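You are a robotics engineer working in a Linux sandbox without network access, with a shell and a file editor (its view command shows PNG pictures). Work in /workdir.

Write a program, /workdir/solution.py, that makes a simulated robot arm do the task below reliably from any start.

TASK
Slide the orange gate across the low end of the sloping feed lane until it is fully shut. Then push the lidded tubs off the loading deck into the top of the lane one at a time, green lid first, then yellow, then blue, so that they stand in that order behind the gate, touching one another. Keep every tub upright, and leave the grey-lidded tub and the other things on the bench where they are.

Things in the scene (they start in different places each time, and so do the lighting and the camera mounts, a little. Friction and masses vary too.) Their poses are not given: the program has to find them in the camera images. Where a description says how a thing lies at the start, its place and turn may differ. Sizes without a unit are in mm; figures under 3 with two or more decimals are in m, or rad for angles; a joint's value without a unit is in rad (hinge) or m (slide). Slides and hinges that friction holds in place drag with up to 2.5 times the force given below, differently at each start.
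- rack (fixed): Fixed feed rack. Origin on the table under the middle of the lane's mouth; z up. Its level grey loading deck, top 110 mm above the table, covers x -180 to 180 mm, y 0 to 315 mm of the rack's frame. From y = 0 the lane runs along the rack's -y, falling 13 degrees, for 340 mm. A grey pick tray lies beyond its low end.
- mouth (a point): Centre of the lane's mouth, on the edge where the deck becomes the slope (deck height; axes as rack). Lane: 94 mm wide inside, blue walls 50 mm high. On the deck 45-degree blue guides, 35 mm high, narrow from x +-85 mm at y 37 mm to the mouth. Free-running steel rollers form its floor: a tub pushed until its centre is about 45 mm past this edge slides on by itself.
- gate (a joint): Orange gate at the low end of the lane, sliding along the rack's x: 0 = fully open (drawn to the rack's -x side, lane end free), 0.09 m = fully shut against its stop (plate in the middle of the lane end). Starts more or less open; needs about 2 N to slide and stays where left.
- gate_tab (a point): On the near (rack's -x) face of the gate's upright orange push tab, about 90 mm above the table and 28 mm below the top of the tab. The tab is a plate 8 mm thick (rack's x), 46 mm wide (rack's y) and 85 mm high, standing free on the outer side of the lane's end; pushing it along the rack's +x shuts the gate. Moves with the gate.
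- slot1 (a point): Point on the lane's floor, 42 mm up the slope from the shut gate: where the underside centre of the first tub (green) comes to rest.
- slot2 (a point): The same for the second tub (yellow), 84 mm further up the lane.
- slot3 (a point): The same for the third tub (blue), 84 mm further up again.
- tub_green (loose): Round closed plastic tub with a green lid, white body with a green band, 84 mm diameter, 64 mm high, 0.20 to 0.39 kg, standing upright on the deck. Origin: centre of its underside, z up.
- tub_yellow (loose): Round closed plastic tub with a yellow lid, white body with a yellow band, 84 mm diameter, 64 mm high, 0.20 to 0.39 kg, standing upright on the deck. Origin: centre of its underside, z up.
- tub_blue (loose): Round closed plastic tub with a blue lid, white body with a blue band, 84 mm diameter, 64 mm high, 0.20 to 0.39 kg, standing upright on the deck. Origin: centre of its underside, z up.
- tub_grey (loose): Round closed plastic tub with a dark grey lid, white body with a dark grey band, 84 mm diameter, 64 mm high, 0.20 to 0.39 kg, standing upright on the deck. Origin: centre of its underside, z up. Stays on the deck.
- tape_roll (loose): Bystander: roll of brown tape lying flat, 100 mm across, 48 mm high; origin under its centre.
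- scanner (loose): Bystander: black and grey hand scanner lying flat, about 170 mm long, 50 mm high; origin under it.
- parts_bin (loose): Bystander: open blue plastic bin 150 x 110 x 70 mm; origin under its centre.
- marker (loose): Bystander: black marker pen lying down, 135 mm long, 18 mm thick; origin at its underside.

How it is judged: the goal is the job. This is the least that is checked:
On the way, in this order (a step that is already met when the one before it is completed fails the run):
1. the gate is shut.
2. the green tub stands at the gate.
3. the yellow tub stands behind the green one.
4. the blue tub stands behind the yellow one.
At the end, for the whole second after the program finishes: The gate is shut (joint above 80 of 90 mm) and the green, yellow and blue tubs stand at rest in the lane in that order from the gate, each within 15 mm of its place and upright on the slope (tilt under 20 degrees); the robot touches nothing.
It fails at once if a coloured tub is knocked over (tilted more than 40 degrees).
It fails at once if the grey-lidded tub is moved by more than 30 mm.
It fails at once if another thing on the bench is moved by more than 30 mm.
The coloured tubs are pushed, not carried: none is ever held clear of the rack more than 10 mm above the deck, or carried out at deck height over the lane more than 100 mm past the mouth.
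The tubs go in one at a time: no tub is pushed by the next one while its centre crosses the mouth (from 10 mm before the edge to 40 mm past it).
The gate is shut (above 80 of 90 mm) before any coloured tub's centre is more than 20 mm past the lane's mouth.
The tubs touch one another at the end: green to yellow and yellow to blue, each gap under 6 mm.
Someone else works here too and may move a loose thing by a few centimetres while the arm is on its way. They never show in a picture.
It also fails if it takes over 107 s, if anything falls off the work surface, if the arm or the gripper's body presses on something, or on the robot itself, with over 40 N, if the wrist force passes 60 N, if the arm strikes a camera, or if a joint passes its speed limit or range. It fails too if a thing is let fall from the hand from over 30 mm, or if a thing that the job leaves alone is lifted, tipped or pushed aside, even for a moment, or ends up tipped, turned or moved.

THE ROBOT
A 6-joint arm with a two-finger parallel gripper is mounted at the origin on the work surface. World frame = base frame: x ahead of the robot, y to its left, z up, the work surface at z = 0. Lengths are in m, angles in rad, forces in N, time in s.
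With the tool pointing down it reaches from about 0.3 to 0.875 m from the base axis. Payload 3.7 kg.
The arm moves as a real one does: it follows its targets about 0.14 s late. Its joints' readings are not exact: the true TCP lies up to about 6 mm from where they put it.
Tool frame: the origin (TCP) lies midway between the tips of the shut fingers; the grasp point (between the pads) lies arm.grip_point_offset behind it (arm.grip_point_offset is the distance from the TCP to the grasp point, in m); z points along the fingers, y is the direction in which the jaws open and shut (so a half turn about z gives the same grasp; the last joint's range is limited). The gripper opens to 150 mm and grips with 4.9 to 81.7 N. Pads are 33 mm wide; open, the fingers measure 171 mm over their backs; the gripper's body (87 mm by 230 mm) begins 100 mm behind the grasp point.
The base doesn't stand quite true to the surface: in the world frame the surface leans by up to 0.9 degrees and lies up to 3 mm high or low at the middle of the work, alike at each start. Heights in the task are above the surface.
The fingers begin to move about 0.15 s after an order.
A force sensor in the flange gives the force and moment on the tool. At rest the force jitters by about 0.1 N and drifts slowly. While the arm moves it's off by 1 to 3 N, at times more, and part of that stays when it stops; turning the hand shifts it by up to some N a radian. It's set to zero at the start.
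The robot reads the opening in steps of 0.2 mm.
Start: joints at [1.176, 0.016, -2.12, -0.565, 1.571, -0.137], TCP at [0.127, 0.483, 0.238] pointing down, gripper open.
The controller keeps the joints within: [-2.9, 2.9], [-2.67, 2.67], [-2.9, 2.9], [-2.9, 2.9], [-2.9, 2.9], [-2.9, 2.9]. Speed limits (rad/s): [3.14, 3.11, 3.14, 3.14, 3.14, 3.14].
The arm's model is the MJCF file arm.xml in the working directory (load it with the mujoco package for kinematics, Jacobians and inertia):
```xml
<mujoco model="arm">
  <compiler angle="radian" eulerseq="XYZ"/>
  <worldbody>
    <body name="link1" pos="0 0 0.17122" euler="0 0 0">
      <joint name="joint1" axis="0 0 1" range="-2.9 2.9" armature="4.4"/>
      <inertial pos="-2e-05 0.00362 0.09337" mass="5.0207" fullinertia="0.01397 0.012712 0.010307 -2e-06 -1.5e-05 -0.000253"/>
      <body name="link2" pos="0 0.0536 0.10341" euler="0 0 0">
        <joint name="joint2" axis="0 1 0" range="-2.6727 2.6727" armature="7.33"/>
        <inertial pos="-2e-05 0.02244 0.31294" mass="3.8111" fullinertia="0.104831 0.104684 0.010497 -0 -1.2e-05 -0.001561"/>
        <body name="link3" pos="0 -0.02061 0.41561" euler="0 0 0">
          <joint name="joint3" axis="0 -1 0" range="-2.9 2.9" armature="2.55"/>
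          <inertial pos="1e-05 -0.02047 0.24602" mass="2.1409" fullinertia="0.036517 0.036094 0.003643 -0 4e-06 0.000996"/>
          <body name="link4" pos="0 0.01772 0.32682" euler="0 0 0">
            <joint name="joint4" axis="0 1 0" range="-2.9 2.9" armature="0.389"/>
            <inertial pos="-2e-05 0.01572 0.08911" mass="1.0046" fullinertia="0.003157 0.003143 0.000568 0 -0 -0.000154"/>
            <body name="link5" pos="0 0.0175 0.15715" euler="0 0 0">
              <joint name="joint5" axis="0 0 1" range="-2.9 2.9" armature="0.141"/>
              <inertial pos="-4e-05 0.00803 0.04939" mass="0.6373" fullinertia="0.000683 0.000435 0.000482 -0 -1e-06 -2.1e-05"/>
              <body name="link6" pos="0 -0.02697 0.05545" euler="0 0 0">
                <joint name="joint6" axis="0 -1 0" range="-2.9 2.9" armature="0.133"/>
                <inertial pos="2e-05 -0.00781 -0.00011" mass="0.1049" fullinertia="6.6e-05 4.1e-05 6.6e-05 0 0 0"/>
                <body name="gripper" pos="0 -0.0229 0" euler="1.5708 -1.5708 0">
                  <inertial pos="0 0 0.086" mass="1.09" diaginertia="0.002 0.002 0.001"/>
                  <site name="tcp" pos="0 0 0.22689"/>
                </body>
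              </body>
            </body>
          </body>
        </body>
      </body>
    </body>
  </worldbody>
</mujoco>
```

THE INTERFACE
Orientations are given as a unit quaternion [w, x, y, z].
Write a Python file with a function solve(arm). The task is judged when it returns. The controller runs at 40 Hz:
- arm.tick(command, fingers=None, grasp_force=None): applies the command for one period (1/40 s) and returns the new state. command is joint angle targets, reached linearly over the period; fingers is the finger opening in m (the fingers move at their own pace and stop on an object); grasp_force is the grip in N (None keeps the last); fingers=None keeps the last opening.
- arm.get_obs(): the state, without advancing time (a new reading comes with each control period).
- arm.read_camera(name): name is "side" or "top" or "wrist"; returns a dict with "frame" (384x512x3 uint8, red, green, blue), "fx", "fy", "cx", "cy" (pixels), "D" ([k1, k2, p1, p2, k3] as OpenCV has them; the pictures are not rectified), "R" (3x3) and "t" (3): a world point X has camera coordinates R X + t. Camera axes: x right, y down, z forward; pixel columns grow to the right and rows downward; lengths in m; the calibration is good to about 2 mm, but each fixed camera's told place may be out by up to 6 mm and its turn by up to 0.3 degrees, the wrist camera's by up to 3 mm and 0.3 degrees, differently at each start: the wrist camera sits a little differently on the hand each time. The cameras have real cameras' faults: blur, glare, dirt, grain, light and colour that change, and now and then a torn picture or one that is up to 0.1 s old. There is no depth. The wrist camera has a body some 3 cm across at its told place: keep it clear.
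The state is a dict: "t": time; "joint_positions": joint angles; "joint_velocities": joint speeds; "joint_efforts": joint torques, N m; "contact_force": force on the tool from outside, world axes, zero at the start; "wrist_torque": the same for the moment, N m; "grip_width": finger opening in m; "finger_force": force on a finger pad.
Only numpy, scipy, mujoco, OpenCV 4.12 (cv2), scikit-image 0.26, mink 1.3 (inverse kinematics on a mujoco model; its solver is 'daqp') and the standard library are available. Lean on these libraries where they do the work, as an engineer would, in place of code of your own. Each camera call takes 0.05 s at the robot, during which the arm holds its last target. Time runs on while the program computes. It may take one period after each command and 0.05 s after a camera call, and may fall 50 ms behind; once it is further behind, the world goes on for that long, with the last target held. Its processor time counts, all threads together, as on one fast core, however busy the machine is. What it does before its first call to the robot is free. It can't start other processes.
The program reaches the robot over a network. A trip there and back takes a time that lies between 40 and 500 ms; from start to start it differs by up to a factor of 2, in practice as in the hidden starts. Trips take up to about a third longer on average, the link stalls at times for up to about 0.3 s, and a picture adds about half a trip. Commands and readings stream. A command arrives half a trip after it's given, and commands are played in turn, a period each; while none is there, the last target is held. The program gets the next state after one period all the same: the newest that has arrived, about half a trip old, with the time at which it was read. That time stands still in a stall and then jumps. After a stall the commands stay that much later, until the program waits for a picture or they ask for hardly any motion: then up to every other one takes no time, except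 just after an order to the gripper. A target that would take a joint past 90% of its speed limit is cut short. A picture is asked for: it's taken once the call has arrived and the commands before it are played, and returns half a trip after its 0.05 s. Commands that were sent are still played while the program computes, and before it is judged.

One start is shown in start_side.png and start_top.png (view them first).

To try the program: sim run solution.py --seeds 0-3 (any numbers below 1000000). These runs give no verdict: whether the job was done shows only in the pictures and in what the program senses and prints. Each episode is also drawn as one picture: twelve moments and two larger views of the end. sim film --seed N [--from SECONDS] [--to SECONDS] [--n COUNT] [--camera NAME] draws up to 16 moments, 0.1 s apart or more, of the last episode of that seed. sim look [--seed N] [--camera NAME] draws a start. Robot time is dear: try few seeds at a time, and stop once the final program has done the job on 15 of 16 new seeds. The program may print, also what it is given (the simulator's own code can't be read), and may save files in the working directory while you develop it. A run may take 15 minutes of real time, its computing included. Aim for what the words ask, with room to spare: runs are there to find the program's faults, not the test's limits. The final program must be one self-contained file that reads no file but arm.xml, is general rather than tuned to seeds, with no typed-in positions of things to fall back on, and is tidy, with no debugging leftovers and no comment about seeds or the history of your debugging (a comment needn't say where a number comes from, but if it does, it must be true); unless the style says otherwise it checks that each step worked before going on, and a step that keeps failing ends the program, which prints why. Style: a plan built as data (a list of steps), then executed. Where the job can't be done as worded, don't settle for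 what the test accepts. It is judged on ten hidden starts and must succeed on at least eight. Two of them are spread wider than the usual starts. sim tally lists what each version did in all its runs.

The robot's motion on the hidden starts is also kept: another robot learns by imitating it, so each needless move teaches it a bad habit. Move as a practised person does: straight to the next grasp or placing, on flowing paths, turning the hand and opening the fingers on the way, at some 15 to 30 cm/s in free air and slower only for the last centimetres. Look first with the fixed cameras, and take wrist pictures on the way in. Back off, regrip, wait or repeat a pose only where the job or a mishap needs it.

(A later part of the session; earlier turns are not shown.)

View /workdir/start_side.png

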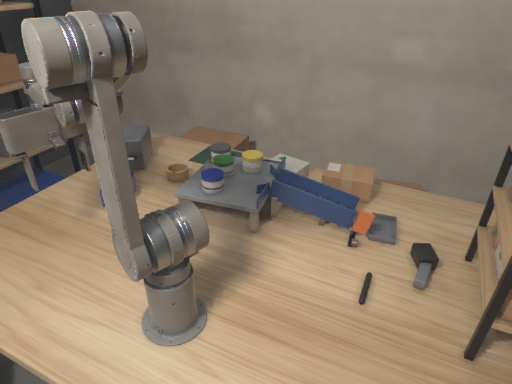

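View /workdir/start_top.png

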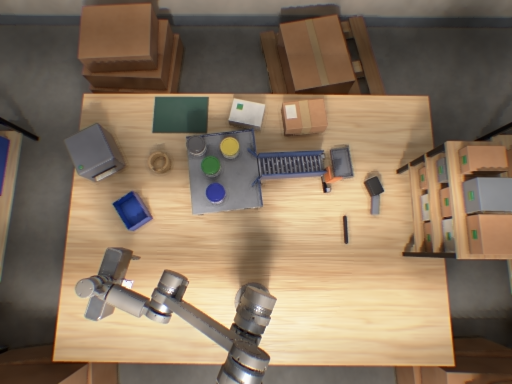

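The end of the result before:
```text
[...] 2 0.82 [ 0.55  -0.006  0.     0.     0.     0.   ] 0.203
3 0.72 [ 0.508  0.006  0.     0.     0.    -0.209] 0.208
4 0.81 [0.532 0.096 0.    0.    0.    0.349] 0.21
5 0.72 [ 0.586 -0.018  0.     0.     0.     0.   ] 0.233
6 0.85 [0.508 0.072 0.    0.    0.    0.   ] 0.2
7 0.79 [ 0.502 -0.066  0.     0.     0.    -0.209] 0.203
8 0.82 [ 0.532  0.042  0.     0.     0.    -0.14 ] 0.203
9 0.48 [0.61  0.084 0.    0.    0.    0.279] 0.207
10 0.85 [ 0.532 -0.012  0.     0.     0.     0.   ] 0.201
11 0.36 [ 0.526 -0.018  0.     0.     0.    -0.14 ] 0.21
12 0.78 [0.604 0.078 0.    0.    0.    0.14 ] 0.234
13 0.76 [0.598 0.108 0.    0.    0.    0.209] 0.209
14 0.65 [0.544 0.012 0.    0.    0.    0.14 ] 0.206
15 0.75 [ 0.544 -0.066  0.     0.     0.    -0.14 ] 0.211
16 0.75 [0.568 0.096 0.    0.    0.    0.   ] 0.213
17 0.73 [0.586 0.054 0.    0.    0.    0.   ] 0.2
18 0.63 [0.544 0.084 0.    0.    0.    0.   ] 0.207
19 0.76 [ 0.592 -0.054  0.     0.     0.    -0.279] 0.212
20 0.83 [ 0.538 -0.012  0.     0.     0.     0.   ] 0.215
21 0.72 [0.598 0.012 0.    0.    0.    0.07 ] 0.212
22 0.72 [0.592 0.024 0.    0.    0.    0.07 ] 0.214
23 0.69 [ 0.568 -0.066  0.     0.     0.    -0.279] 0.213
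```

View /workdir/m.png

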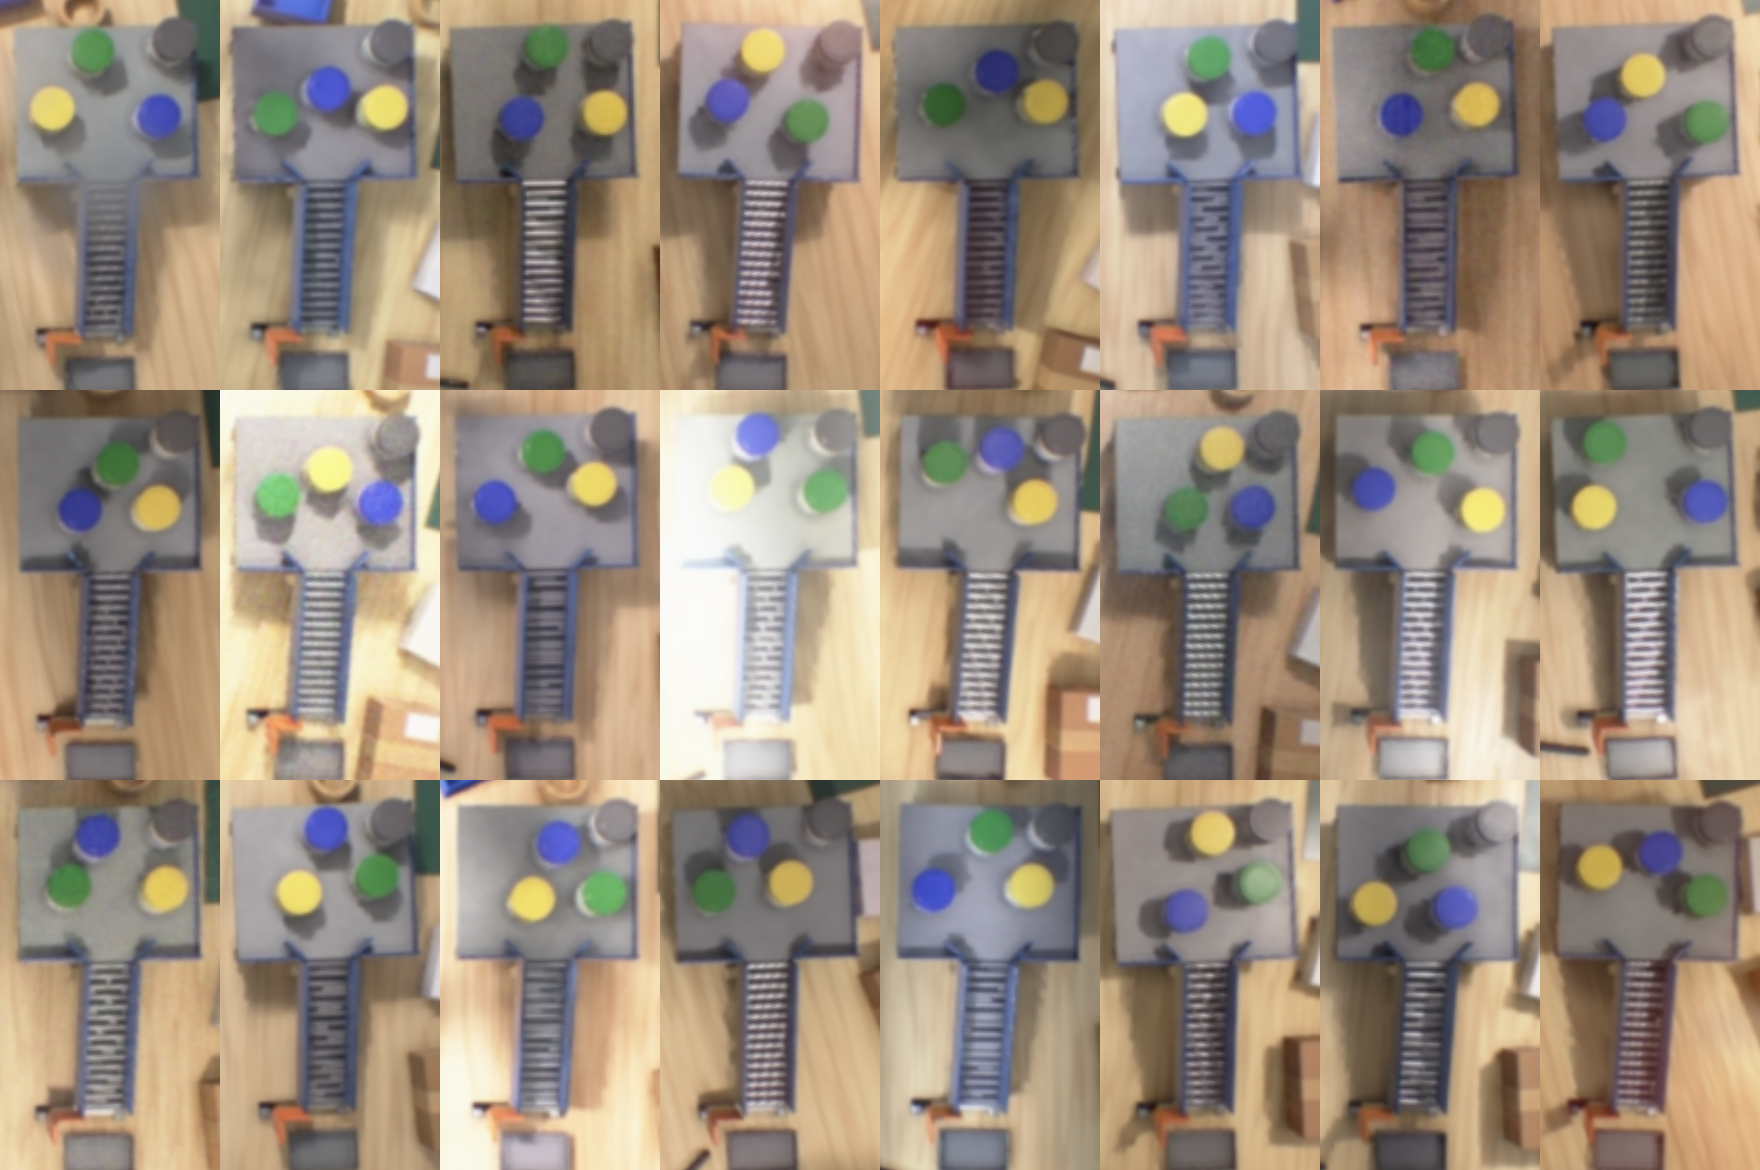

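```bash
cd /workdir; python - <<'E'
import pickle,cv2,numpy as np
T=[]
for s in range(12):
    f=pickle.load(open(f'data/start{s}.pkl','rb'))['wrist']['frame'][...,::-1]
    t=cv2.resize(np.hstack([f[195:300,60:160],f[195:300,340:440]]),None,fx=2.5,fy=2.5,interpolation=cv2.INTER_CUBIC)
    for x in (180,310): cv2.line(t,(x,0),(x,60),(0,0,255))
    cv2.line(t,(0,35),(500,35),(0,0,255));T.append(t)
cv2.imwrite('m.png',np.vstack([np.hstack(T[i:i+3]) for i in range(0,12,3)]))
E
```

View /workdir/m.png

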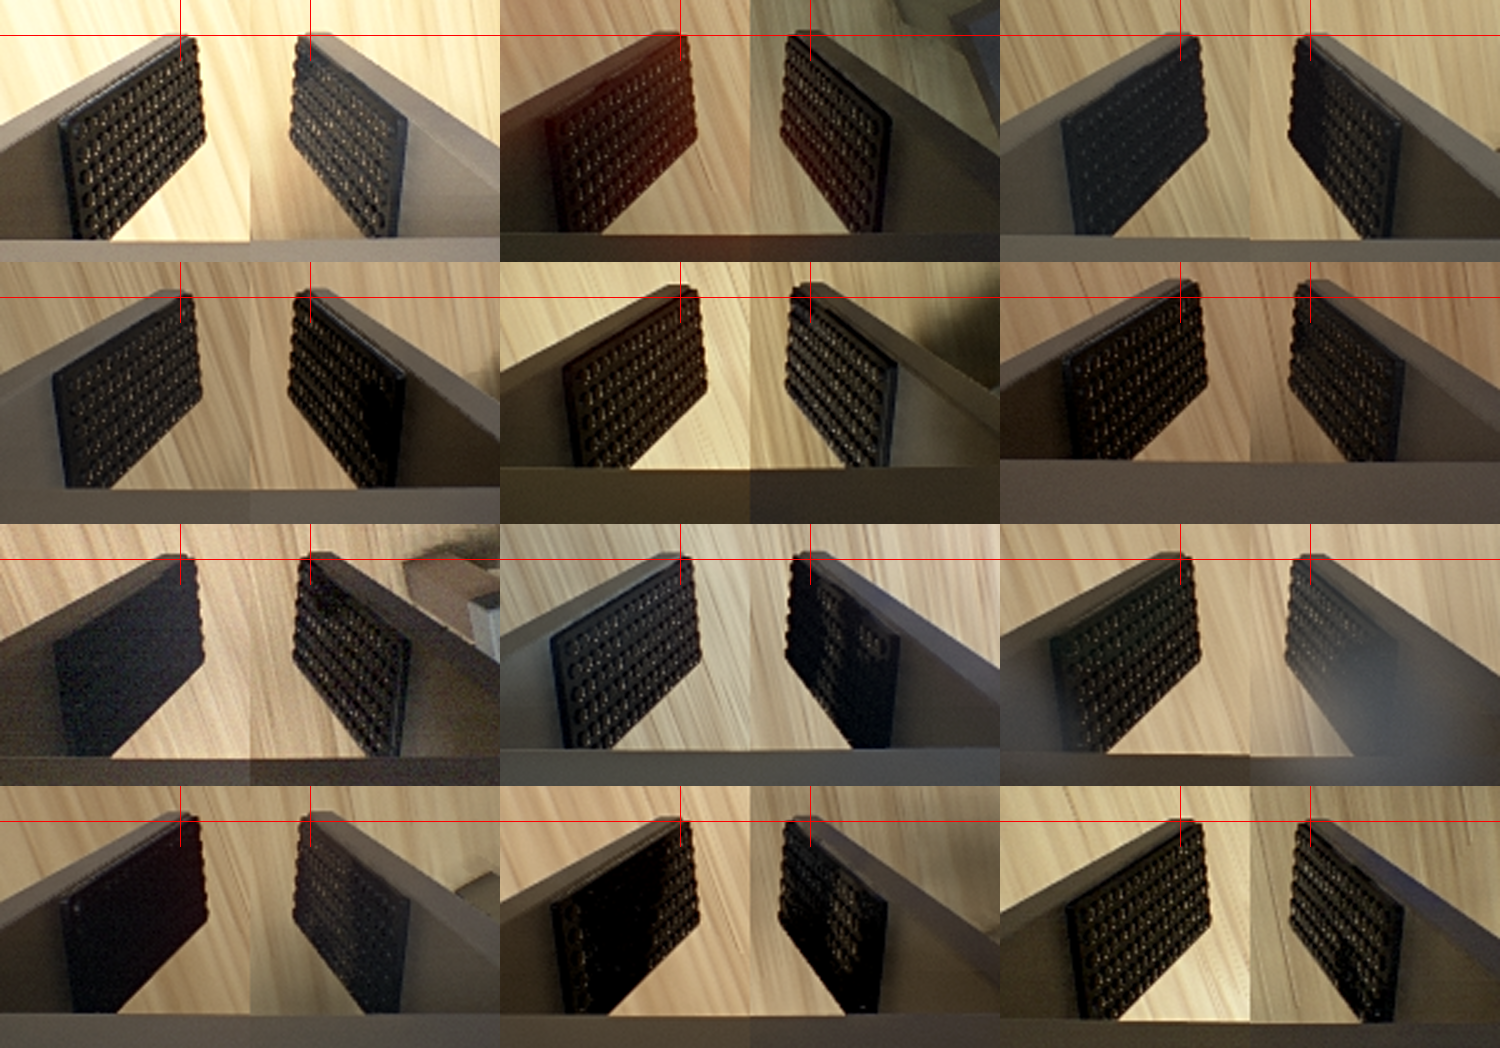

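```bash
cd /workdir; cat > solution.py <<'E'
"""Shut the feed lane's gate, then push the green, yellow and blue tubs into the lane.

The top camera finds the rack and the tubs. From them a plan is built as a list of steps, which
is then executed. On the way in to each push a wrist picture ties the rack and the tubs to the
hand. Tubs are pushed with the half-open fingers, which centre a round tub like a fork.

Lengths are in m, angles in rad. Scene positions are kept in the rack's frame.
"""
from dataclasses import dataclass

import cv2
import mink
import mujoco
import numpy as np
from scipy.ndimage import uniform_filter1d
from scipy.optimize import least_squares
from scipy.spatial.transform import Rotation

cv2.setNumThreads(1)

# Rack and tubs.
DECK_Z, DECK_HALF, DECK_LEN, DECK_T = 0.110, 0.180, 0.315, 0.012
SLOPE = np.radians(13)
LANE_HALF, LANE_LEN, LANE_WALL_H, WALL_T = 0.047, 0.340, 0.050, 0.006
GUIDE_TIP, GUIDE_H, SIDE_WALL_H = (0.085, 0.037), 0.035, 0.020
TAB_TOP, TAB_WIDTH, TAB_Y, TAB_SHUT_X, GATE_TRAVEL = 0.118, 0.046, -0.357, -0.033, 0.090
TUB_R, TUB_H, LID_SKIRT = 0.042, 0.064, 0.010
LID_Z = DECK_Z + TUB_H
ORDER = ("green", "yellow", "blue")

# Hand.
PERIOD = 1 / 40
FINGER_HALF_WIDTH, FINGER_T = 0.0165, 0.0105
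FORK_OPENING = 0.044
FORK_REACH = FINGER_HALF_WIDTH + np.sqrt(TUB_R ** 2 - (FORK_OPENING / 2) ** 2)  # TCP to tub centre
FORK_SKEW = np.radians(20)      # how far the hand may point off the direction of the push
RUN_UP = 0.012                  # gap behind a thing when the fingers come down
MAX_REACH = 0.875
HAND_ROW = 280                  # below this row the wrist picture shows the gripper's body

# Fingertip heights above the table, speeds and force limits.
TAB_PUSH_Z, PUSH_Z, CLEAR_Z, LOOK_Z = 0.092, DECK_Z + 0.032, LID_Z + 0.035, 0.245
RELEASE_Y = -0.055              # a tub pushed this far slides on by itself
FREE_SPEED, NEAR_SPEED, PUSH_SPEED, MOUTH_SPEED, CREEP_SPEED = 0.28, 0.16, 0.10, 0.06, 0.008
TURN_SPEED = 1.5
BUMP_FORCE, STOP_FORCE = 20.0, 10.0
MAX_FAILURES = 3


class StepFailed(Exception):
    """A step did not work; the message says why."""


def direction(angle):
    return np.stack([np.cos(angle), np.sin(angle)], -1)


def lane_point(x, along, above=0.0):
    """The point `along` down the lane from the mouth and `above` its floor."""
    s, c = np.sin(SLOPE), np.cos(SLOPE)
    return np.array([x, -along * c - above * s, DECK_Z - along * s + above * c])


def slot_distance(tub):
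    """How far down the lane from the mouth a tub comes to rest."""
    return LANE_LEN - TUB_R * (1 + 2 * ORDER.index(tub))


class Frame:
    """A rigid frame in the world, given as [x, y, z, roll, pitch, yaw]."""

    def __init__(self, vector):
        self.vector = np.array(vector, float)
        self.yaw = self.vector[5]
        self.R = Rotation.from_euler("xyz", self.vector[3:]).as_matrix()

    def to_world(self, points):
        return np.asarray(points) @ self.R.T + self.vector[:3]

    def to_local(self, points):
        return (np.asarray(points) - self.vector[:3]) @ self.R

    def hand_pose(self, xy, z, yaw):
        """A hand pose given in this frame, as [x, y, z, yaw] in the world."""
        return np.append(self.to_world([*xy, z]), yaw + self.yaw)


# ------------------------------------------------------------------------------------- seeing

class View:
    """One calibrated picture."""

    def __init__(self, shot):
        self.shot = shot
        self.R, self.t = np.asarray(shot["R"]), np.asarray(shot["t"])
        self.eye = -self.R.T @ self.t
        self.rgb = cv2.GaussianBlur(shot["frame"].astype(np.float32), (0, 0), 0.7)
        self.usable = np.ones(self.rgb.shape[:2], np.float32)

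    def project(self, points):
        """Pixels of world points (as cv2.projectPoints, without its slow Jacobian)."""
        s = self.shot
        cam = points @ self.R.T + self.t
        x, y = np.moveaxis(np.clip(cam[..., :2] / cam[..., 2:], -1.0, 1.0), -1, 0)
        k1, k2, p1, p2, k3 = s["D"]
        r2 = x * x + y * y
        radial = 1 + r2 * (k1 + r2 * (k2 + r2 * k3))
        u = x * radial + 2 * p1 * x * y + p2 * (r2 + 2 * x * x)
        v = y * radial + p1 * (r2 + 2 * y * y) + 2 * p2 * x * y
        return np.stack([s["fx"] * u + s["cx"], s["fy"] * v + s["cy"]], -1)

    def sample(self, points):
        """Colours at a 2-D array of world points, and where they are usable."""
        pixels = self.project(points).astype(np.float32)
        return (cv2.remap(self.rgb, pixels, None, cv2.INTER_LINEAR),
                cv2.remap(self.usable, pixels, None, cv2.INTER_LINEAR) > 0.99)

    def hide(self, points):
        """Mark the outline of these world points as unusable."""
        hull = cv2.convexHull(self.project(points).round().astype(np.int32))
        cv2.fillConvexPoly(self.usable, hull, 0.0)


def level_grid(xs, ys, z):
    x, y = np.meshgrid(xs, ys)
    return np.stack([x, y, np.full_like(x, z)], -1)


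def blueness(rgb):
    """Rises from wood through the grey deck to the blue walls, and hardly changes in shadow."""
    return np.log((rgb[..., 2] + 12) / (rgb[..., 0] + 12))


def lid_colour(rgb, tub):
    r, g, b = np.moveaxis(rgb, -1, 0)
    excess = {"green": g - np.maximum(r, b),
              "yellow": g - b - np.abs(r - g),
              "blue": b - np.maximum(r, g)}[tub]
    return excess / (rgb.max(-1) + 12)


def strongest_edge(strength, offsets):
    """For each row of edge strengths: the offset of its peak, and the peak's height."""
    rows = np.arange(len(strength))
    i = strength[:, 1:-1].argmax(1) + 1
    before, peak, after = strength[rows, i - 1], strength[rows, i], strength[rows, i + 1]
    shift = 0.5 * (after - before) / np.maximum(2 * peak - before - after, 1e-6)
    return offsets[i] + np.clip(shift, -1, 1) * (offsets[1] - offsets[0]), peak


def search_rack(view):
    """Rough frame of the rack: where its outline best matches what is not wood."""
    cell = 0.008
    grid = level_grid(np.arange(0.1, 1.1, cell), np.arange(-0.75, 0.75, cell), DECK_Z)
    rgb, usable = view.sample(grid)
    blue = blueness(rgb)
    not_wood = np.clip((blue - np.median(blue[usable])) / 0.35, 0, 1) * usable
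    span = np.arange(-48, 49) * cell
    best, frame = 0.15, None
    for yaw in np.radians(np.arange(-60, 61, 3)):
        x, y, _ = np.moveaxis(Frame([0, 0, 0, 0, 0, yaw]).to_local(level_grid(span, span, 0)), -1, 0)
        deck = np.maximum(np.abs(x) - DECK_HALF, np.abs(y - DECK_LEN / 2) - DECK_LEN / 2)
        lane = np.maximum(np.abs(x) - LANE_HALF - WALL_T, np.abs(y + 0.15) - 0.16)
        outside = np.minimum(deck, lane)
        rim, around = (outside < 0) & (outside > -0.04), (outside > 0.004) & (outside < 0.04)
        kernel = (rim / rim.sum() - around / around.sum()).astype(np.float32)
        _, score, _, (i, j) = cv2.minMaxLoc(cv2.filter2D(not_wood, -1, kernel))
        if score > best:
            best, frame = score, Frame([*grid[j, i, :2], 0, 0, 0, yaw])
    if frame is None:
        raise StepFailed("the rack is not in the top picture")
    return frame


def rack_outline(eye):
    """Points on the rack's outline as seen from `eye`, and their level outward normals."""
    edges = []
    for z, shows_side in ((DECK_Z, False), (DECK_Z - DECK_T, True)):
        edges += [((-0.17, DECK_LEN, z), (0.17, DECK_LEN, z), (0, 1, 0), shows_side),
                  ((-DECK_HALF, 0.03, z), (-DECK_HALF, 0.305, z), (-1, 0, 0), shows_side)]
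    z = DECK_Z + SIDE_WALL_H
    edges.append(((DECK_HALF, 0.02, z), (DECK_HALF, 0.305, z), (1, 0, 0), False))
    z = DECK_Z + GUIDE_H
    for side in (-1, 1):
        edges.append(((side * 0.07, 0, z), (side * 0.17, 0, z), (0, -1, 0), False))
        for x, outward in ((LANE_HALF + WALL_T, side), (LANE_HALF, -side)):
            edges.append((lane_point(side * x, 0.01, LANE_WALL_H),
                          lane_point(side * x, 0.30, LANE_WALL_H), (outward, 0, 0), False))
    points, normals = [], []
    for start, end, normal, shows_side in edges:
        if (np.dot(eye - start, normal) > 0) == shows_side:
            count = int(np.linalg.norm(np.subtract(end, start)) / 0.008)
            points.append(np.linspace(start, end, count))
            normals.append(np.tile(normal, (count, 1)))
    return np.vstack(points), np.vstack(normals)


def fit_rack(view, guess, spread, tubs):
    """Refine the rack's frame on its outline. `spread` is how far each coordinate may be off."""
    eye = guess.to_local(view.eye)
    points, normals = rack_outline(eye)
    for z in (DECK_Z + TUB_H / 2, LID_Z):
        sight = points + (eye - points) * ((z - points[:, 2]) / (eye[2] - points[:, 2]))[:, None]
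        free = np.ones(len(points), bool)
        for centre in tubs.values():
            free &= np.linalg.norm(sight[:, :2] - centre, axis=1) > TUB_R + 0.006
        points, normals = points[free], normals[free]
    pixel = (eye[2] - DECK_Z) / view.shot["fx"]
    frame = guess
    for reach in (max(2.5 * spread[0], 0.012), 0.010, 0.004 + pixel):
        offsets = np.arange(-reach, reach, pixel / 2)
        rgb, usable = view.sample(frame.to_world(points[:, None] + normals[:, None] * offsets[:, None]))
        fall = -np.gradient(uniform_filter1d(blueness(rgb), 3, axis=1), axis=1)
        fall[~cv2.erode(usable.astype(np.uint8), np.ones((1, 7))).astype(bool)] = 0
        offset, strength = strongest_edge(fall, offsets)
        seen = (strength > 0.015) & usable[:, len(offsets) // 2]
        if seen.sum() < 15:
            raise StepFailed("too little of the rack shows in the picture")
        rays = frame.to_world(points + normals * offset[:, None])[seen] - view.eye
        p, n = points[seen], normals[seen]

        def misfit(step):
            trial = Frame(guess.vector + step * spread)
            origin, d = trial.to_local(view.eye), rays @ trial.R
            hit = origin + d * ((p[:, 2] - origin[2]) / d[:, 2])[:, None]
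            return np.sum((hit - p) * n, axis=1) / pixel

        def cost(step):
            error = misfit(step)
            return np.append(np.sign(error) * np.sqrt(np.log1p(error ** 2)) * 0.5, step)

        step = least_squares(cost, (frame.vector - guess.vector) / spread, max_nfev=15).x
        frame = Frame(guess.vector + step * spread)
    if np.mean(np.abs(misfit(step)) < 1.5) < 0.5:
        raise StepFailed("the rack's outline does not match the picture")
    return frame


def search_lid(view, rack, tub, grid, allowed):
    """The allowed point of an evenly spaced grid that looks most like a lid's centre, or None."""
    cell = np.linalg.norm(grid[0, 1] - grid[0, 0])
    rgb, usable = view.sample(rack.to_world(grid))
    usable = cv2.erode(usable.astype(np.float32), np.ones((3, 3)))
    span = np.arange(-int(1.35 * TUB_R / cell), int(1.35 * TUB_R / cell) + 1) * cell
    x, y = np.meshgrid(span, span)
    radius = np.maximum(np.hypot(x, y), 1e-6)

    def mean_over(image, region, weight=1.0):
        kernel = (region * weight / region.sum()).astype(np.float32)
        return cv2.filter2D(image.astype(np.float32), -1, kernel, borderType=cv2.BORDER_CONSTANT)

    disc = radius < TUB_R
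    visible = mean_over(usable, disc)
    if tub == "grey":
        gy, gx = np.gradient(np.log(rgb + 12), axis=(0, 1))
        xx, xy, yy = (gx * gx).sum(-1), (gx * gy).sum(-1), (gy * gy).sum(-1)
        scale = usable / (xx + yy + 0.002)
        rim = np.abs(radius - TUB_R) < cell
        score = (mean_over((xx - yy) * scale, rim, (x * x - y * y) / radius ** 2)
                 + mean_over(2 * xy * scale, rim, 2 * x * y / radius ** 2))
        least = 0.2
    else:
        colour = lid_colour(rgb, tub)
        colour = np.clip(colour - np.median(colour[usable > 0]), 0, 0.35) * usable
        around = ~disc & (radius < 1.35 * TUB_R)
        score = (mean_over(colour, disc) / np.maximum(visible, 0.6)
                 - mean_over(colour, around) / np.maximum(mean_over(usable, around), 0.6))
        least = 0.06
    score[~allowed | (visible < 0.4)] = 0
    best = np.unravel_index(score.argmax(), score.shape)
    return grid[best] if score[best] > least else None


def fit_lid(view, rack, centre):
    """Refine the centre of a level lid on its rim; None if no such rim is there."""
    eye = rack.to_local(view.eye)
    pixel = (eye[2] - LID_Z) / view.shot["fx"]
    normals = direction(np.linspace(0, 2 * np.pi, 60, endpoint=False))
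    for reach in (0.008 + pixel, 0.003 + pixel):
        offsets = np.arange(-reach, reach, pixel / 2)
        xy = centre + normals[:, None] * (TUB_R + offsets[:, None])
        shows_skirt = normals @ (eye[:2] - centre) > TUB_R
        z = np.broadcast_to((LID_Z - LID_SKIRT * shows_skirt)[:, None], xy.shape[:2])
        rgb, usable = view.sample(rack.to_world(np.dstack([xy, z])))
        change = np.linalg.norm(np.gradient(np.log(rgb + 12), axis=1), axis=-1)
        offset, _ = strongest_edge(change, offsets)
        seen = usable.all(1)
        if seen.sum() < 18:
            return None
        fit = least_squares(lambda d: (normals[seen] @ d - offset[seen] / pixel), [0.0, 0.0],
                            loss="cauchy", f_scale=0.7)
        centre = centre + fit.x * pixel
    return centre if np.mean(np.abs(fit.fun) < 0.8 + 0.001 / pixel) > 0.55 else None


def find_tubs(view, rack, names, known):
    """Centres of those named tubs that show on the deck; `known` is where tubs were last seen."""
    grid = level_grid(np.arange(-0.24, 0.24, 0.003), np.arange(-0.06, 0.38, 0.003), LID_Z)
    xy = grid[..., :2]
    on_deck = (np.abs(xy[..., 0]) < DECK_HALF - 0.015) & (xy[..., 1] > -0.03) & (xy[..., 1] < DECK_LEN)
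    found = {}
    for tub in sorted(names, key=lambda name: name == "grey"):
        allowed = on_deck.copy()
        if tub == "grey":
            for name, centre in {**known, **found}.items():
                distance = np.linalg.norm(xy - centre, axis=-1)
                allowed &= distance < 0.07 if name == "grey" else distance > 1.8 * TUB_R
        rough = search_lid(view, rack, tub, grid, allowed)
        centre = None if rough is None else fit_lid(view, rack, rough[:2])
        if centre is not None:
            found[tub] = centre
    return found


def find_in_lane(view, rack, tub):
    """How far down the lane from the mouth a tub stands, or None."""
    xs, alongs = np.arange(-0.06, 0.061, 0.003), np.arange(-0.06, LANE_LEN + 0.06, 0.003)
    across, along = np.meshgrid(xs, alongs)
    origin = lane_point(0, 0, TUB_H)
    downhill = lane_point(0, 1, TUB_H) - origin
    grid = origin + across[..., None] * [1, 0, 0] + along[..., None] * downhill
    centre = search_lid(view, rack, tub, grid, (np.abs(across) < 0.012) & (along > 0))
    return None if centre is None else (centre - origin) @ downhill


def find_tab(view, rack):
    """Middle of the top edge of the tab's near face, seen from above the lane's side of it."""
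    grid = level_grid(np.arange(TAB_SHUT_X - GATE_TRAVEL - 0.025, TAB_SHUT_X + 0.03, 0.001),
                      np.arange(TAB_Y - 0.06, TAB_Y + 0.06, 0.001), TAB_TOP)
    rgb, usable = view.sample(rack.to_world(grid))
    redness = np.log((rgb[..., 0] + 12) / (rgb[..., 1] + 12))
    plain, orange = np.percentile(redness[usable], [40, 98])
    mask = ((redness > (plain + orange) / 2) & usable).astype(np.uint8)
    mask = cv2.morphologyEx(mask, cv2.MORPH_OPEN, np.ones((3, 3)))
    count, labels, stats, _ = cv2.connectedComponentsWithStats(mask)
    if count < 2 or orange - plain < 0.12:
        raise StepFailed("the gate's tab is not in the wrist picture")
    x, y, _ = grid[labels == 1 + stats[1:, cv2.CC_STAT_AREA].argmax()].T
    return np.array([x[y < y.min() + 0.03].min(), y.min() + TAB_WIDTH / 2])


# ----------------------------------------------------------------------------------- planning

BLOCKED = 1.0       # a route costs its length, plus penalties; from here on it touches something


class Routes:
    """Candidate pushes of one tub: its centre (route, sample, xy) and the hand's yaw along each."""

    def __init__(self, rack, tub, centres, heading):
        self.tub, self.centres = tub, centres
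        world = rack.to_world(np.dstack([centres - FORK_REACH * direction(heading), 0 * heading]))
        least_yaw = np.arctan2(world[..., 1], world[..., 0]) - 2.88 - rack.yaw    # last joint's range
        self.backhand = (least_yaw - heading).max(1) > FORK_SKEW
        self.facing = np.where(self.backhand[:, None], heading, np.maximum(heading, least_yaw))
        ahead = direction(self.facing)
        self.hand = centres - FORK_REACH * ahead
        ahead = np.concatenate([ahead[:, :1], ahead], 1)
        hand = np.concatenate([self.hand[:, :1] - RUN_UP * ahead[:, :1], self.hand], 1)
        across = ahead[..., ::-1] * [-1, 1] * (FORK_OPENING + FINGER_T) / 2
        self.fingers = np.concatenate([hand + s * across + e * 0.012 * ahead
                                       for s in (-1, 1) for e in (-1, 1)], 1).astype(np.float32)
        steps = np.linalg.norm(np.diff(centres, axis=1), axis=-1)
        turns = np.abs(np.diff(heading, axis=1))
        bend = (turns / np.maximum(steps, 1e-4)).max(1)
        self.cost = (steps.sum(1) + 0.03 * turns.sum(1) + 0.002 * np.maximum(bend - 15, 0)
                     + BLOCKED * (bend > 50) + 0.15 * self.backhand
                     + 0.1 * np.abs(self.facing - heading).max(1)
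                     + 5 * BLOCKED * (np.linalg.norm(world[..., :2], axis=-1).max(1) > MAX_REACH)
                     + self._rack_cost())

    @staticmethod
    def _crowding(gap, least):
        """Cost of passing something at this gap: mild when near, steep below `least`."""
        short = least - gap
        return 8 * np.clip(short + 0.010, 0, 0.010) + (short > 0) * (BLOCKED + 50 * short)

    def _rack_cost(self):
        def wall_distance(points):
            p = np.stack([np.abs(points[..., 0]), points[..., 1]], -1) - [LANE_HALF, 0]
            guide = np.subtract(GUIDE_TIP, [LANE_HALF, 0])
            along = np.clip(p @ guide / (guide @ guide), 0, 1)
            to_guide = np.linalg.norm(p - along[..., None] * guide, axis=-1)
            return np.minimum(to_guide, np.where(p[..., 0] > 0, p[..., 1] - WALL_T, np.inf))

        x, y = np.moveaxis(self.centres, -1, 0)
        to_guides = np.where(np.abs(x) > 0.003, wall_distance(self.centres) - TUB_R, 0.02)
        to_edges = np.minimum.reduce([DECK_HALF - WALL_T - TUB_R - x, x + DECK_HALF - 0.035,
                                      DECK_LEN - 0.035 - y])
        cost = self._crowding(wall_distance(self.fingers).min(1) - 0.007, 0.003)
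        for gap in (to_guides, to_edges):
            cost += self._crowding(gap.min(1), np.minimum(0.002, gap[:, 0] - 0.001))
        return cost

    def passing_cost(self, tub, centre):
        """Cost, for each route, of another tub standing at `centre`."""
        def distance(points):
            return np.sqrt((points[..., 0] - float(centre[0])) ** 2 + (points[..., 1] - float(centre[1])) ** 2)

        least, weight = (0.008, 10) if tub == "grey" else (0.003, 1)
        gap = distance(self.centres) - 2 * TUB_R
        return weight * (self._crowding(gap.min(1), np.minimum(least, gap[:, 0] - 0.001))
                         + self._crowding(distance(self.fingers).min(1) - TUB_R - 0.007, least + 0.002))

    def total_cost(self, tubs):
        return self.cost + sum(self.passing_cost(name, centre)
                               for name, centre in tubs.items() if name != self.tub)

    def pick(self, i):
        return Route(self.centres[i], self.hand[i], self.facing[i], bool(self.backhand[i]))


@dataclass
class Route:
    """One push: the tub's centre, the TCP and the way the fork faces, sample by sample."""
    centres: np.ndarray
    hand: np.ndarray
    facing: np.ndarray
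    backhand: bool      # the hand is half a turn round, with the camera trailing

    @property
    def yaw(self):
        return self.facing + np.pi * self.backhand

    @property
    def start(self):
        return self.hand[0] - RUN_UP * direction(self.facing[0])


def feed_routes(rack, tub, start):
    """Smooth curves from a tub to the lane's axis, then straight through the mouth."""
    angle, lead, tail, join = (v.ravel() for v in np.meshgrid(
        np.radians(np.arange(-200, 21, 10)), [0.2, 0.4, 0.65], [0.2, 0.4, 0.65], [0.005, 0.035]))
    end = np.column_stack([0 * join, np.minimum(join, start[1] - 0.02)])
    span = np.linalg.norm(end - start, axis=1)
    controls = np.stack([start + 0 * end, start + (lead * span)[:, None] * direction(angle),
                         end + (tail * span)[:, None] * [0, 1], end], 1)
    t = np.linspace(0, 1, 20)[:, None]
    curve = np.hstack([(1 - t) ** 3, 3 * t * (1 - t) ** 2, 3 * t * t * (1 - t), t ** 3]) @ controls
    tangent = np.hstack([(1 - t) ** 2, 2 * t * (1 - t), t * t]) @ np.diff(controls, axis=1)
    heading = np.unwrap(np.arctan2(tangent[..., 1], tangent[..., 0])[:, ::-1])[:, ::-1]
    straight = np.linspace(end, [0, RELEASE_Y], 4, axis=1)[:, 1:]
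    return Routes(rack, tub, np.concatenate([curve, straight], 1), np.pad(heading, ((0, 0), (0, 3)), "edge"))


def shove_routes(rack, tub, start):
    """Short straight pushes of a tub in all directions that leave it well back from the mouth."""
    angle, length = (v.ravel() for v in np.meshgrid(
        np.radians(np.arange(-315, 45, 10)), np.arange(0.02, 0.1, 0.015)))
    end = start + length[:, None] * direction(angle)
    routes = Routes(rack, tub, np.linspace(start, end, 6, axis=1), np.tile(angle[:, None], 6))
    routes.cost += 5 * BLOCKED * (end[:, 1] < 0.08)
    return routes


def without(tubs, tub):
    return {name: centre for name, centre in tubs.items() if name != tub}


def best_feed(rack, tubs, tub):
    routes = feed_routes(rack, tub, tubs[tub])
    cost = routes.total_cost(tubs)
    return cost.min(), routes.pick(cost.argmin())


def best_shove(rack, tubs, tub):
    """The push that best opens a way to the lane for `tub`: (cost of that way, tub pushed, route)."""
    feeds = feed_routes(rack, tub, tubs[tub])
    options = []
    for other in (name for name in ORDER if name in tubs and name != tub):
        shoves = shove_routes(rack, other, tubs[other])
        effort = shoves.total_cost(tubs)
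        rest = feeds.total_cost(without(tubs, other))
        for i in np.flatnonzero(effort < BLOCKED):
            way = (rest + feeds.passing_cost(other, shoves.centres[i, -1])).min()
            options.append((way + effort[i], way, other, shoves.pick(i)))

    def with_later_feed(option):
        cost, _, other, route = option
        later = {name: tubs[name] for name in tubs if name not in ORDER[:ORDER.index(other)]}
        return cost + min(best_feed(rack, {**later, other: route.centres[-1]}, other)[0], BLOCKED)

    options.sort(key=lambda option: option[0])
    return min(options[:10], key=with_later_feed)[1:] if options else (np.inf, None, None)


@dataclass
class Step:
    action: str
    tub: str = None
    route: Route = None

    def __str__(self):
        return " ".join(filter(None, (self.action.replace("_", " "), self.tub)))


def build_plan(scene):
    """The steps still to do. A tub is checked in the lane from the next place the hand looks from."""
    plan = [] if scene.gate_shut else [Step("look_at_gate"), Step("shut_gate")]
    tubs, check = dict(scene.tubs), []
    for tub in (name for name in ORDER if name in scene.tubs):
        pushes = []
        cost, route = best_feed(scene.rack, tubs, tub)
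        while cost >= BLOCKED and len(pushes) < 2:
            opened, other, shove = best_shove(scene.rack, tubs, tub)
            if opened > cost - 0.1:
                break
            pushes.append(Step("make_room", other, shove))
            tubs[other] = shove.centres[-1]
            cost, route = best_feed(scene.rack, tubs, tub)
        if cost >= 5 * BLOCKED:
            raise StepFailed(f"there is no safe way to push the {tub} tub to the lane")
        for push in pushes + [Step("feed", tub, route)]:
            plan += [Step("approach", push.tub, push.route), *check, Step("look_at_deck", push.tub), push]
            check = []
        check = [Step("check_lane", tub)]
        del tubs[tub]
    return plan + [Step("withdraw"), Step("check_lane", ORDER[-1])]


# ------------------------------------------------------------------------------------- moving

class Hand:
    """Moves the downward-pointing hand through poses [x, y, z, yaw] in the world."""

    def __init__(self, arm):
        self.arm = arm
        self.model = mujoco.MjModel.from_xml_path("arm.xml")
        self.data = mujoco.MjData(self.model)
        self.task = mink.FrameTask("tcp", "site", position_cost=1.0, orientation_cost=0.3)
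        self.limits = [mink.ConfigurationLimit(self.model)]
        self.target = mink.Configuration(self.model)
        self.state = arm.get_obs()
        self.target.update(np.array(self.state["joint_positions"]))
        self.pose = self.measured_pose()

    def measured_pose(self):
        self.data.qpos[:] = self.state["joint_positions"]
        mujoco.mj_kinematics(self.model, self.data)
        return np.append(self.data.site("tcp").xpos, self.data.qpos[0] - self.data.qpos[5])

    def tick(self, pose, fingers=None):
        turn = mink.SO3.from_rpy_radians(np.pi, 0, pose[3])
        self.task.set_target(mink.SE3.from_rotation_and_translation(turn, pose[:3]))
        for _ in range(2):
            velocity = mink.solve_ik(self.target, [self.task], 1.0, "daqp", 1e-8, limits=self.limits)
            self.target.integrate_inplace(velocity, 1.0)
        self.pose = pose
        self.state = self.arm.tick(self.target.q, fingers)

    def move(self, path, fingers=None, force_limit=BUMP_FORCE):
        """Flow through [(pose, speed), ...], rounding the corners. False if stopped by a force."""
        poses = np.array([self.pose] + [pose for pose, _ in path])
        legs = np.diff(poses, axis=0)
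        times = np.maximum(np.linalg.norm(legs[:, :3], axis=1) / [speed for _, speed in path],
                           np.abs(legs[:, 3]) / TURN_SPEED)
        times = np.append(0, np.cumsum(times + 1e-6))
        clock = np.arange(-7 * PERIOD, times[-1] + 8 * PERIOD, PERIOD)
        track = np.column_stack([np.interp(clock, times, column) for column in poses.T])
        for width in (9, 7):
            track = uniform_filter1d(track, width, axis=0, mode="nearest")
        resting = np.array(self.state["contact_force"])
        for pose in track:
            self.tick(pose, fingers)
            if np.linalg.norm(self.state["contact_force"] - resting) > force_limit:
                return False
        return True

    def travel(self, goal, fingers=None):
        """Rise clear of the tubs, then swing round the base to a pose above them."""
        start, path = self.pose.copy(), []
        if start[2] < CLEAR_Z:
            start[2] = CLEAR_Z
            path.append((start, NEAR_SPEED))
        ends = [[np.hypot(*p[:2]), np.arctan2(p[1], p[0]), *p[2:]] for p in (start, goal)]
        for radius, bearing, z, yaw in np.linspace(*ends, 12)[1:]:
            path.append((np.array([*(radius * direction(bearing)), z, yaw]), FREE_SPEED))
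        if not self.move(path, fingers):
            self.recoil()
            raise StepFailed("the hand bumped into something")

    def recoil(self):
        """Take the pressure off after an unexpected force."""
        for pose in np.linspace(self.pose, self.measured_pose(), 5)[1:]:
            self.tick(pose)
        self.settle()

    def settle(self):
        """Hold until the arm has all but caught up with its target."""
        for _ in range(30):
            error = np.abs(self.measured_pose() - self.pose)
            if error[:3].max() < 0.002 and error[3] < 0.01:
                break
            self.tick(self.pose)

    def look(self):
        """A wrist picture in which the hand itself is marked unusable."""
        self.settle()
        view = View(self.arm.read_camera("wrist"))
        view.usable[HAND_ROW:] = 0
        tool = Frame([*self.pose[:3], np.pi, 0, self.pose[3]])
        gap = self.state["grip_width"] / 2
        for side in (-1, 1):
            view.hide(tool.to_world([(x, side * y, z) for x in (-0.019, 0.019) for z in (0.002, -0.11)
                                     for y in (gap - 0.004, gap + FINGER_T + 0.003)]))
        return view


# ---------------------------------------------------------------------------------- executing

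@dataclass
class Scene:
    top_rack: Frame     # the rack as the top camera places it
    rack: Frame         # the rack as the wrist camera last placed it; the hand moves by this one
    tubs: dict          # centres of the tubs on the deck
    tab: np.ndarray = None
    gate_shut: bool = False


class Job:
    """Carries out a plan. Each step's action is the method of that name."""

    TOP_SPREAD = np.array([0.008, 0.008, 0.001, 0.001, 0.001, 0.03])
    WRIST_SPREAD = np.array([0.008, 0.008, 0.003, 0.006, 0.006, 0.008])

    def __init__(self, arm):
        self.arm, self.hand = arm, Hand(arm)
        self.scene, self.plan = None, []

    def run(self):
        self.scene = self.retry(self.survey)
        self.plan = build_plan(self.scene)
        print("plan:", ", ".join(map(str, self.plan)))
        failures = 0
        while self.plan:
            step = self.plan.pop(0)
            try:
                getattr(self, step.action)(step)
            except StepFailed as error:
                failures += 1
                if failures > MAX_FAILURES:
                    raise StepFailed(f"'{step}' keeps failing: {error}") from error
                print(f"'{step}' failed, planning again: {error}")
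                self.plan = build_plan(self.scene)

    @staticmethod
    def retry(measure, tries=3):
        """Take a measurement, with fresh pictures if one is spoilt."""
        for _ in range(tries - 1):
            try:
                return measure()
            except StepFailed:
                pass
        return measure()

    def survey(self):
        view = View(self.arm.read_camera("top"))
        rack = fit_rack(view, search_rack(view), self.TOP_SPREAD, {})
        tubs = find_tubs(view, rack, (*ORDER, "grey"), {})
        if len(tubs) < 4:
            raise StepFailed(f"only these tubs show on the deck: {list(tubs)}")
        return Scene(rack, rack, tubs)

    def look_at_gate(self, step):
        scene = self.scene

        def measure():
            view = self.hand.look()
            rack = fit_rack(view, scene.rack, self.WRIST_SPREAD, scene.tubs)
            return rack, find_tab(view, rack)

        spot = (TAB_SHUT_X - GATE_TRAVEL, TAB_Y + 0.05)
        self.hand.travel(scene.rack.hand_pose(spot, LOOK_Z - 0.015, 0), fingers=0.0)
        scene.rack, scene.tab = self.retry(measure)

    def shut_gate(self, step):
        """Push the tab with the shut fingers, and feel for the stop at the end."""
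        hand, rack, (tab_x, tab_y) = self.hand, self.scene.rack, self.scene.tab

        def touching(x, z=TAB_PUSH_Z):
            return rack.hand_pose((x - FINGER_HALF_WIDTH, tab_y), z, 0)

        behind = tab_x - RUN_UP
        near_stop = max(TAB_SHUT_X - 0.006, behind)
        hand.move([(touching(behind - 0.004, TAB_TOP + 0.03), FREE_SPEED), (touching(behind), NEAR_SPEED),
                   (touching(near_stop), PUSH_SPEED), (touching(TAB_SHUT_X + 0.008), CREEP_SPEED)],
                  force_limit=STOP_FORCE)
        reached = rack.to_local(hand.measured_pose()[:3])[0] + FINGER_HALF_WIDTH
        print("DBG reached", reached, self.scene.tab)
        hand.move([(touching(reached - 0.01), PUSH_SPEED)], force_limit=np.inf)
        self.scene.gate_shut = True

    def approach(self, step):
        route = step.route
        spot = route.centres[0] if route.backhand else route.start
        self.hand.travel(self.scene.rack.hand_pose(spot, LOOK_Z, route.yaw[0]), fingers=FORK_OPENING)

    def look_at_deck(self, step):
        """Measure the rack and the tubs afresh, and fit the coming push to them."""
        scene = self.scene

        def measure():
            view = self.hand.look()
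            rack = fit_rack(view, scene.rack, self.WRIST_SPREAD, scene.tubs)
            tubs = find_tubs(view, rack, scene.tubs, scene.tubs)
            if step.tub not in tubs:
                raise StepFailed(f"the {step.tub} tub is not in the wrist picture")
            return rack, tubs

        scene.rack, tubs = self.retry(measure)
        print("DBG", round(self.hand.state["t"],1), scene.rack.vector.round(4), {k:((tubs[k]*1e3).round(), ((tubs[k]-scene.tubs[k])*1e3).round(1)) for k in tubs})
        scene.tubs.update(tubs)
        push = self.plan[0]
        if push.action == "feed":
            push.route = best_feed(scene.rack, scene.tubs, push.tub)[1]
        else:
            shift = tubs[push.tub] - push.route.centres[0]
            push.route.centres = push.route.centres + shift
            push.route.hand = push.route.hand + shift

    def push(self, step):
        route, rack = step.route, self.scene.rack
        path = [(rack.hand_pose(route.start, CLEAR_Z, route.yaw[0]), NEAR_SPEED),
                (rack.hand_pose(route.start, PUSH_Z, route.yaw[0]), NEAR_SPEED)]
        for centre, xy, yaw in zip(route.centres, route.hand, route.yaw):
            path.append((rack.hand_pose(xy, PUSH_Z, yaw), PUSH_SPEED if centre[1] > 0.03 else MOUTH_SPEED))
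        if not self.hand.move(path):
            self.hand.recoil()
            raise StepFailed(f"the {step.tub} tub jammed")

    def make_room(self, step):
        self.push(step)
        self.scene.tubs[step.tub] = step.route.centres[-1]

    def feed(self, step):
        self.push(step)
        del self.scene.tubs[step.tub]

    def withdraw(self, step):
        goal = self.scene.rack.hand_pose((0, 0.12), LOOK_Z, 0)
        self.hand.travel(np.append(goal[:3], self.hand.pose[3]))

    def check_lane(self, step):
        view = View(self.arm.read_camera("top"))
        print("DBG lane", step.tub, [None if a is None else round((a - slot_distance(t))*1e3) for t in ORDER for a in [find_in_lane(view, self.scene.top_rack, t)]])


def solve(arm):
    try:
        Job(arm).run()
        print("done: the gate is shut and the tubs stand in the lane")
    except StepFailed as error:
        print("stopped:", error)
E
cat > dev/t2.py <<'E'
import sys;sys.path.insert(0,'.')
from solution import *
import pickle,time
T=[];L={}
for s in range(24):
    v=View(pickle.load(open(f'data/start{s}.pkl','rb'))['top']);t=time.time()
    p0=search_rack(v);t1=time.time();p=fit_rack(v,p0,Job.TOP_SPREAD,{});t2=time.time();tubs=find_tubs(v,p,(*ORDER,'grey'),{});t3=time.time()
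    plan=build_plan(Scene(p,p,tubs));t4=time.time();L[s]=(p.vector,tubs)
    print(s,p.vector[[0,1,5]].round(3),{k:(c*1e3).round().astype(int).tolist() for k,c in tubs.items()},np.diff([t,t1,t2,t3,t4]).round(2),[str(x) for x in plan if x.action=='make_room'])
    im,_=v.sample(p.to_world(level_grid(np.arange(-.22,.22,.0015),np.arange(.36,-.1,-.0015),LID_Z)));im=np.ascontiguousarray(im[...,::-1].astype(np.uint8))
    px=lambda c:(int((c[0]+.22)/.0015),int((.36-c[1])/.0015))
    for c in tubs.values():cv2.circle(im,px(c),28,(0,0,255),1)
    for st in plan:
        if st.action in('feed','make_room'):
            col={'green':(0,255,0),'yellow':(0,255,255),'blue':(255,0,0)}[st.tub]
            cv2.polylines(im,[np.array([px(c) for c in st.route.centres])],False,col,2 if st.action=='make_room' else 1)
            a=direction(st.route.facing[0]);n=a[::-1]*[-1,1]
            for sg in(-1,1):cv2.line(im,px(st.route.start+sg*n*.027+a*.013),px(st.route.start+sg*n*.027-a*.013),col,5)
    T.append(im)
pickle.dump(L,open('data/layouts.pkl','wb'))
cv2.imwrite('m.png',np.vstack([np.hstack(T[i:i+6]) for i in (0,6,12,18)]))
E
OMP_NUM_THREADS=1 python dev/t2.py
```

View /workdir/m.png

```text
0 [ 0.561  0.104 -0.187] {'green': [-36, 245], 'yellow': [-116, 136], 'blue': [91, 116], 'grey': [125, 265]} [0.25 0.08 0.14 0.04] []
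1 [0.557 0.162 0.226] {'green': [-110, 128], 'yellow': [105, 137], 'blue': [-5, 175], 'grey': [120, 264]} [0.26 0.08 0.1  0.03] []
2 [ 0.544 -0.006  0.033] {'green': [-2, 263], 'yellow': [109, 129], 'blue': [-55, 122], 'grey': [125, 268]} [0.24 0.07 0.13 0.37] ['make room blue']
3 [ 0.506  0.009 -0.238] {'green': [62, 113], 'yellow': [-26, 249], 'blue': [-92, 150], 'grey': [89, 214]} [0.23 0.06 0.11 0.04] []
4 [0.531 0.096 0.373] {'green': [-95, 149], 'yellow': [104, 151], 'blue': [122, 44], 'grey': [10, 212]} [0.23 0.06 0.13 0.05] []
5 [ 0.59  -0.02   0.033] {'green': [-8, 240], 'yellow': [-58, 133], 'blue': [78, 130], 'grey': [123, 269]} [0.22 0.06 0.12 0.29] ['make room yellow']
Traceback (most recent call last):
  File "/workdir/dev/t2.py", line 8, in <module>
    plan=build_plan(Scene(p,p,tubs));t4=time.time();L[s]=(p.vector,tubs)
  File "/workdir/solution.py", line 512, in build_plan
    raise StepFailed(f"there is no safe way to push the {tub} tub to the lane")
solution.StepFailed: there is no safe way to push the blue tub to the lane
```

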